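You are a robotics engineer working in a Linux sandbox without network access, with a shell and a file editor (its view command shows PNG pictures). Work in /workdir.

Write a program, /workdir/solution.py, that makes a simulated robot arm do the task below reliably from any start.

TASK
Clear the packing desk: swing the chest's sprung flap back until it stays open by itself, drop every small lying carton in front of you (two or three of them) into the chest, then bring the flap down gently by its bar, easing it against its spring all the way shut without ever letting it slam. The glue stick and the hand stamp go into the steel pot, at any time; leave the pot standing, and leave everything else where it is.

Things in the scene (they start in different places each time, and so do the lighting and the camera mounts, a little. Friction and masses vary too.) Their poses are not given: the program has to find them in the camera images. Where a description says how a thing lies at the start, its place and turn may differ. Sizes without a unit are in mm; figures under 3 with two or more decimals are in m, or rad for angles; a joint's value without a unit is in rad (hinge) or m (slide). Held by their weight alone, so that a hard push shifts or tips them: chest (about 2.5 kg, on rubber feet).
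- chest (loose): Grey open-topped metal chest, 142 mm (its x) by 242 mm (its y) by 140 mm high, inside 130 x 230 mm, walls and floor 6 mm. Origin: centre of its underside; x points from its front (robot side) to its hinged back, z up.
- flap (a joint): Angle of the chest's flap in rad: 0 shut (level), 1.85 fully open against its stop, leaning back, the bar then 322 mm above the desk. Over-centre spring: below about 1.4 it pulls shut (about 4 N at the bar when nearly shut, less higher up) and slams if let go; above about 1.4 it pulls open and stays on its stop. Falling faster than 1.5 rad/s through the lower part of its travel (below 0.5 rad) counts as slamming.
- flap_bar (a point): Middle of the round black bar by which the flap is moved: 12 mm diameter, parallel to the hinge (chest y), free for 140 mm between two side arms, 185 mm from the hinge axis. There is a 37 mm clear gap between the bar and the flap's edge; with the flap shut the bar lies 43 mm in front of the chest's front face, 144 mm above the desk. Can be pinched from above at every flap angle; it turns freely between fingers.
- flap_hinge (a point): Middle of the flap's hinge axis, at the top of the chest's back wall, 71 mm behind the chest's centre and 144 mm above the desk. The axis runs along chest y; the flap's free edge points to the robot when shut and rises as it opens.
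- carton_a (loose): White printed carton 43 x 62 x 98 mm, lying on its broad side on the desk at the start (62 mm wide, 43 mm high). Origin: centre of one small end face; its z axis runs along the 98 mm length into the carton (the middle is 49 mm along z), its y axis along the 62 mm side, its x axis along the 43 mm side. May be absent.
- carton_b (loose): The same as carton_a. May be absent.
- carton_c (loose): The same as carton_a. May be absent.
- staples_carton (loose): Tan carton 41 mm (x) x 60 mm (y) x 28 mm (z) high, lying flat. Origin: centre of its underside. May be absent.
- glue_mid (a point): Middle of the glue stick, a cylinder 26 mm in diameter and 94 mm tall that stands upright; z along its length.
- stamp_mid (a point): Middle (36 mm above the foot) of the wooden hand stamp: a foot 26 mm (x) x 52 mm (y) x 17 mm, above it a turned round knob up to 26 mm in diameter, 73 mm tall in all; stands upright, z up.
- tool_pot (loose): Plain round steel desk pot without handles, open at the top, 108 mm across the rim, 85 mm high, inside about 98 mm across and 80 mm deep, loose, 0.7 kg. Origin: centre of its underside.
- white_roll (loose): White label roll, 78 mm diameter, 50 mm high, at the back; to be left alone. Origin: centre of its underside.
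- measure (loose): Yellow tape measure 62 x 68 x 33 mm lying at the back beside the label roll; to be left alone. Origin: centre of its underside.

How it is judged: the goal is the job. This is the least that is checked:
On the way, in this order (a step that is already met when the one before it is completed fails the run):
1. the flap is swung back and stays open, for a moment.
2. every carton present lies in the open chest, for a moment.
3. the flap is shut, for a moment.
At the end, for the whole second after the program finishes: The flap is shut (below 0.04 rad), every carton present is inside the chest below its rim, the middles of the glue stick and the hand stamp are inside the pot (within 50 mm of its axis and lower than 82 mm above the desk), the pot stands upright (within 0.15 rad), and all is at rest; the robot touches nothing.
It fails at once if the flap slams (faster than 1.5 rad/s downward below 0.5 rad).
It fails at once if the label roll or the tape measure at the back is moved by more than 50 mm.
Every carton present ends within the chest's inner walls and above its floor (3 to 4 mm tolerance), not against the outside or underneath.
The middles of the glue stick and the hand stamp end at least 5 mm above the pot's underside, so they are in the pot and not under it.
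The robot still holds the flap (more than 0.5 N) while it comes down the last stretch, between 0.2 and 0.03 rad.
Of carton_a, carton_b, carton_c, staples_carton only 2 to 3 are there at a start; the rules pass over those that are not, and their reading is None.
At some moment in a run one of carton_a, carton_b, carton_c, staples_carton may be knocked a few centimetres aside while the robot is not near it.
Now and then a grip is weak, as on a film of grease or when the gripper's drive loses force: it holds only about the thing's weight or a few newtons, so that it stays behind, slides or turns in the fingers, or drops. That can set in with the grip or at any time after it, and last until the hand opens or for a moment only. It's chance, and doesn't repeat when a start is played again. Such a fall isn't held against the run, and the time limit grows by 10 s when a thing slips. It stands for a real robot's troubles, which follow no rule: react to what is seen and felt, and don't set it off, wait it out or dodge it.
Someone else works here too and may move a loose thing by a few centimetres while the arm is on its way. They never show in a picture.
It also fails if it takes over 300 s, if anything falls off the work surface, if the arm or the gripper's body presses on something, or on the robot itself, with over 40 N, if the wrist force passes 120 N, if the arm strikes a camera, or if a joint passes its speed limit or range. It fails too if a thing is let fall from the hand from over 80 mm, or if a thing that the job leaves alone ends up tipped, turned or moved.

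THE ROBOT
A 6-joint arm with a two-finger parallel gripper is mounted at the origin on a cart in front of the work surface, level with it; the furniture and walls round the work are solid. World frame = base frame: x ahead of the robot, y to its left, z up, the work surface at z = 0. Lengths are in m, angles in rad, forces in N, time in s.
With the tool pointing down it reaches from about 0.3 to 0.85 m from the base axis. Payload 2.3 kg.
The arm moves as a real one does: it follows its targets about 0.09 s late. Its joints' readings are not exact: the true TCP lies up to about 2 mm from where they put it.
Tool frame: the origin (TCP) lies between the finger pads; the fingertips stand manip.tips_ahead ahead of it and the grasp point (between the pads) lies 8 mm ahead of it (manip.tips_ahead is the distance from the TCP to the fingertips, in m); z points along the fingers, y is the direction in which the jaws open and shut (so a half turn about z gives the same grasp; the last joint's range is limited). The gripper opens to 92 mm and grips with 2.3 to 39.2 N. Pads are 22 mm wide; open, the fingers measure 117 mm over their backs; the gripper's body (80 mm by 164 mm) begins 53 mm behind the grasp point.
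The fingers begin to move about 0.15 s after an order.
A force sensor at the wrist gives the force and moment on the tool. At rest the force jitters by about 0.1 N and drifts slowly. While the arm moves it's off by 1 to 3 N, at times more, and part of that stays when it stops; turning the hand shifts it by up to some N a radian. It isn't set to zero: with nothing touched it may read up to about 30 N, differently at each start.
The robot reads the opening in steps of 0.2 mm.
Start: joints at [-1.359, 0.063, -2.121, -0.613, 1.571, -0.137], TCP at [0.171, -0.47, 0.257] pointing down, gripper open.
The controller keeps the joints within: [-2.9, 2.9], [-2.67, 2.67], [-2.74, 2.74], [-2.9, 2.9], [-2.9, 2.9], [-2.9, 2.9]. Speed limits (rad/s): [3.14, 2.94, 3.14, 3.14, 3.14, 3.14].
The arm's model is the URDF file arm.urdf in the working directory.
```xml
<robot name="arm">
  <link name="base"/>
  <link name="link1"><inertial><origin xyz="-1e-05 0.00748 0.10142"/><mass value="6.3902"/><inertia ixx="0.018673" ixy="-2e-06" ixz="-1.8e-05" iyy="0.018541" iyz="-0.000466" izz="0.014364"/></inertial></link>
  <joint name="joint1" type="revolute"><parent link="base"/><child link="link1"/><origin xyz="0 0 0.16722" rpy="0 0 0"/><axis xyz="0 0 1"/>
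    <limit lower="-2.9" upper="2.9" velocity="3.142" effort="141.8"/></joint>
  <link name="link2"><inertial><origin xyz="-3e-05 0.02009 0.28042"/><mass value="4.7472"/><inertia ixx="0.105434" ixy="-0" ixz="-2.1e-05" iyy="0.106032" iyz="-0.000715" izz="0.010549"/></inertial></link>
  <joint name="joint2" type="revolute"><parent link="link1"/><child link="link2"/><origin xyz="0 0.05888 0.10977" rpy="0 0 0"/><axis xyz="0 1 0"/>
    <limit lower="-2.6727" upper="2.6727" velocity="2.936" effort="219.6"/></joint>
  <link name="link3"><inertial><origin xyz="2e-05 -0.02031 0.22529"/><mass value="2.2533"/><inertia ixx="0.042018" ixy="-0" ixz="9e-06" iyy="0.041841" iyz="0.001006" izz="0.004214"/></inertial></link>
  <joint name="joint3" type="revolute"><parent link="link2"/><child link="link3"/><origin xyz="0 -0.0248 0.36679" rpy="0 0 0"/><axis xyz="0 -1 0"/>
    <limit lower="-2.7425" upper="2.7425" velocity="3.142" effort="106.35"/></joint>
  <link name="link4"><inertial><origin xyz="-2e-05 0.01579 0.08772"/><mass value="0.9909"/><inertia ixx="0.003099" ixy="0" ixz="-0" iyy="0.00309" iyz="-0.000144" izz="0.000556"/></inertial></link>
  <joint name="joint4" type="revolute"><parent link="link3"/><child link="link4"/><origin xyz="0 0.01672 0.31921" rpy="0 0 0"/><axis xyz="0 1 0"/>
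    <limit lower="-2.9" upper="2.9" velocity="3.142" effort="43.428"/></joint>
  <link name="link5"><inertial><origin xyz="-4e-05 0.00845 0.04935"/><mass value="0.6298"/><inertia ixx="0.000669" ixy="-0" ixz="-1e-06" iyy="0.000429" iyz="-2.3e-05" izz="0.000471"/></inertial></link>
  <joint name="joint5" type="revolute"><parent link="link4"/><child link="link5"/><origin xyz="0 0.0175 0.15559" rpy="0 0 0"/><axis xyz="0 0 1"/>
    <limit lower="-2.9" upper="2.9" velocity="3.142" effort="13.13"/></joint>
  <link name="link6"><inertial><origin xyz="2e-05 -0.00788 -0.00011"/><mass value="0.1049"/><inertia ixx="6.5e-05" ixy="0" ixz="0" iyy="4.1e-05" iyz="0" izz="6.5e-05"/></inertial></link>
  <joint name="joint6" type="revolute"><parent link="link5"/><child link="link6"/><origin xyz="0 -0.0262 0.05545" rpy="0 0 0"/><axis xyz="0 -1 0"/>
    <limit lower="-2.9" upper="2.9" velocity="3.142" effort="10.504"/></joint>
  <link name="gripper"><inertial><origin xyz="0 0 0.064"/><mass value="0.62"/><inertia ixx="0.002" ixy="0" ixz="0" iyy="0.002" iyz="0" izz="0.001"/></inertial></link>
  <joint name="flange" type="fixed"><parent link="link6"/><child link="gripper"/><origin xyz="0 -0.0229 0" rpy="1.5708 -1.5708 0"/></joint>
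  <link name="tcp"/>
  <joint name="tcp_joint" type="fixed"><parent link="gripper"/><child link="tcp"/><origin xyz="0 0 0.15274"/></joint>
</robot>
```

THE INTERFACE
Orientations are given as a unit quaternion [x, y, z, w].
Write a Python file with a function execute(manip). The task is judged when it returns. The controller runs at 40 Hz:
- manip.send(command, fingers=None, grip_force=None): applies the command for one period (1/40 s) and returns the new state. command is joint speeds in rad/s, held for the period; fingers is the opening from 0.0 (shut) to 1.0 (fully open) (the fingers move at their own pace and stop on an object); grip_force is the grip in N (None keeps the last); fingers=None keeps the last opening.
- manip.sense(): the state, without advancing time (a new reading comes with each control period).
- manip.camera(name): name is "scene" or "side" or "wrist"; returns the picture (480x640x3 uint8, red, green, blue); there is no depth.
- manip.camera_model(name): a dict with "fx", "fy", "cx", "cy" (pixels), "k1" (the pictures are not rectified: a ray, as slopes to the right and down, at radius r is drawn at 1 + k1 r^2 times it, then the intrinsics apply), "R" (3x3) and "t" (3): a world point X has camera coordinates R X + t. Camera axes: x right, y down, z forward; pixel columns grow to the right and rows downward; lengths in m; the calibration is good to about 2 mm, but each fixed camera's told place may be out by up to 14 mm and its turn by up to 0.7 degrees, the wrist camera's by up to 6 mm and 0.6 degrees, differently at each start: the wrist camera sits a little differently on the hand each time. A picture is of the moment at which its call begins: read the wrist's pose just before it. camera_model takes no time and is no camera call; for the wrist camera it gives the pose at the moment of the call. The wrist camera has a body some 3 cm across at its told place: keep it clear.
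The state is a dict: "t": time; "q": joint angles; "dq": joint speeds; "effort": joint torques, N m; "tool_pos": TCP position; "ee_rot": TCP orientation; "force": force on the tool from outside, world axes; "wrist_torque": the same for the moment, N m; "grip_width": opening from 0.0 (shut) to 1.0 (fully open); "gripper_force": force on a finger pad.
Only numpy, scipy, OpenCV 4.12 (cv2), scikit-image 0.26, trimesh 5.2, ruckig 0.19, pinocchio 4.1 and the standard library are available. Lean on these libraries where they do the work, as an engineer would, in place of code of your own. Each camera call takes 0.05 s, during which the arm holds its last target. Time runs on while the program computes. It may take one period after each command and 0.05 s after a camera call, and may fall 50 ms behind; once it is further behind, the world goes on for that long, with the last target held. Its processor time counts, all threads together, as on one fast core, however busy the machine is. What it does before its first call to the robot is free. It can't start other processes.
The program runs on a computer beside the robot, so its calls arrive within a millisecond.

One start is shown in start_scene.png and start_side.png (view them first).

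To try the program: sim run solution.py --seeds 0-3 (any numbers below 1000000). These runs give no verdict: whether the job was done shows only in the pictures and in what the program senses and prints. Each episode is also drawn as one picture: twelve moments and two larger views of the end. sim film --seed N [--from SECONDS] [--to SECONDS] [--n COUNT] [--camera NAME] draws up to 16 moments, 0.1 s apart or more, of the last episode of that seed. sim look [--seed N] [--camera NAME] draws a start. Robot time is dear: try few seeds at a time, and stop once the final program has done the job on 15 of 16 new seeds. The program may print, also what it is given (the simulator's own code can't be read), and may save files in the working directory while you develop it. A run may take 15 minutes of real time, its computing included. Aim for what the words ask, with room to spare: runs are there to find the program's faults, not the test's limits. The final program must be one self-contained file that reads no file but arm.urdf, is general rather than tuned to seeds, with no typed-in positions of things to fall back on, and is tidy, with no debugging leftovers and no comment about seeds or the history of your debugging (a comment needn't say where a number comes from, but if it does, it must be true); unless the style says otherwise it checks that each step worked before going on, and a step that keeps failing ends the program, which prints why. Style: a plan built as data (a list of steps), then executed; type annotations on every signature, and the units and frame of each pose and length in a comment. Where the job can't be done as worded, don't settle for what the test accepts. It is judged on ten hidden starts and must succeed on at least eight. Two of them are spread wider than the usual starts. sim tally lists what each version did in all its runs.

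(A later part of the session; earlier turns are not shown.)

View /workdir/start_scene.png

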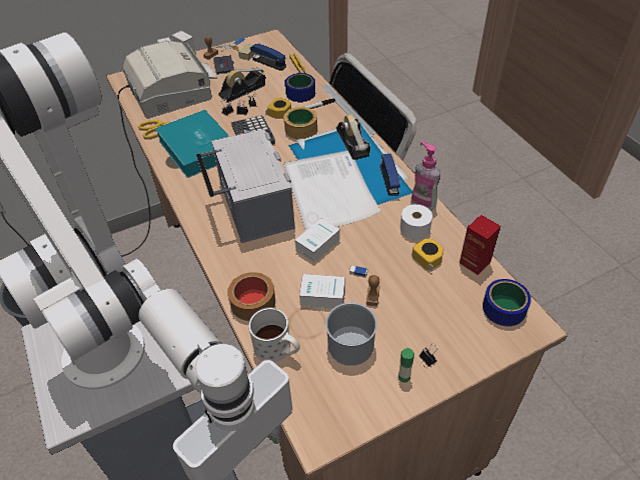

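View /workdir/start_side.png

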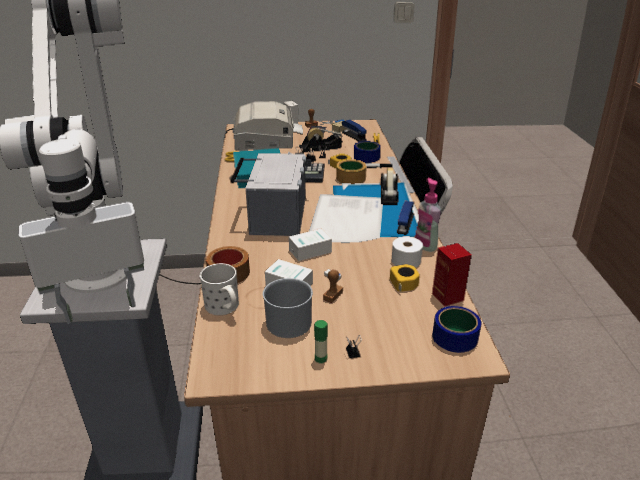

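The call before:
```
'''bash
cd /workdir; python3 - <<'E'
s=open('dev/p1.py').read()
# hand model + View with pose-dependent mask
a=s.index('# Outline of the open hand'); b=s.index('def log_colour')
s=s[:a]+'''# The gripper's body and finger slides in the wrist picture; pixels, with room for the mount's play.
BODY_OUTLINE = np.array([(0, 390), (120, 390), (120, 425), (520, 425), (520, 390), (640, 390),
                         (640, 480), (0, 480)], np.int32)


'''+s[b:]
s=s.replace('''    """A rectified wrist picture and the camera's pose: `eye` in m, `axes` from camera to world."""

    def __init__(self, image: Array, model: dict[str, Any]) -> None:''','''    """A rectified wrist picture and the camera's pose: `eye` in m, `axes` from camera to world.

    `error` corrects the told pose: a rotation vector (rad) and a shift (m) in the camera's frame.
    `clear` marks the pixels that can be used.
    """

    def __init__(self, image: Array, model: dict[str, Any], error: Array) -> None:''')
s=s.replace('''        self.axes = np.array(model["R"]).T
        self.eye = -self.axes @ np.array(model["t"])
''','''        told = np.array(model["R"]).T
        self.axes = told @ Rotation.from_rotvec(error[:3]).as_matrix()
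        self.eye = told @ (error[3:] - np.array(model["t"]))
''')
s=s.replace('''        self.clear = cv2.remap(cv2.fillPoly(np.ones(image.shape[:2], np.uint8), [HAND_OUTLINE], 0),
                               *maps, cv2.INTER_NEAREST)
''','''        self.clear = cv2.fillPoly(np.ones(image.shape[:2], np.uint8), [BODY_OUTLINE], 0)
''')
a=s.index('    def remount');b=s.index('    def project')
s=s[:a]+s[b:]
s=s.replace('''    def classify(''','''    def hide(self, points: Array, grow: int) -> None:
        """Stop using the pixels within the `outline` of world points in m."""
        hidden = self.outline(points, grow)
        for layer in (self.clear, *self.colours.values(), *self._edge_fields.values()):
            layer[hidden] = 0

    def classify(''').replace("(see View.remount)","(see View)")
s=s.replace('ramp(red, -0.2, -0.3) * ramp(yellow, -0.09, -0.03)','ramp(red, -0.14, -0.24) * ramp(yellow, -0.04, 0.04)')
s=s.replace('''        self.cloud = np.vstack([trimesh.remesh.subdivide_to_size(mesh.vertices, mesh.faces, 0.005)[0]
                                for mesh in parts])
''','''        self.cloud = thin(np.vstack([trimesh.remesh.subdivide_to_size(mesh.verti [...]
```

View /workdir/o.png

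View /workdir/o1.png

```text
   survey 8.3s [('shut chest', [0.502, 0.272, 0.0], 0.09, 0.65), ('pot', [0.419, -0.298, 0.0], 0.03, 0.85), ('carton', [0.476, -0.091, 0.022], 1.27, 0.88), ('carton', [0.634, 0.039, 0.022], 1.51, 0.8), ('glue', [0.589, -0.399, 0.047], -0.16, 0.76), ('stamp', [0.631, -0.191, 0.037], -2.7, 0.73), ('staples', [0.587, -0.083, 0.014], 0.81, 0.68)]
lean 0.7000000000000001
stamp [ 0.6305 -0.1908  0.061  -0.3446  0.      0.    ] 0.048 [0.088  0.064  0.0569 0.0723] 0.01
    rel [ 0.008  -0.0002  0.068 ] [-0.6182  0.      0.    ] 0.005 fall 0.002 0.04
Traceback (most recent call last):
  File "/workdir/dev/t2.py", line 23, in <module>
    t0=time.process_time(); g=plan_grasp(job,t); t1=time.process_time()
                              ~~~~~~~~~~^^^^^^^
  File "<string>", line 949, in plan_grasp
Setback: no room to grasp the glue
```

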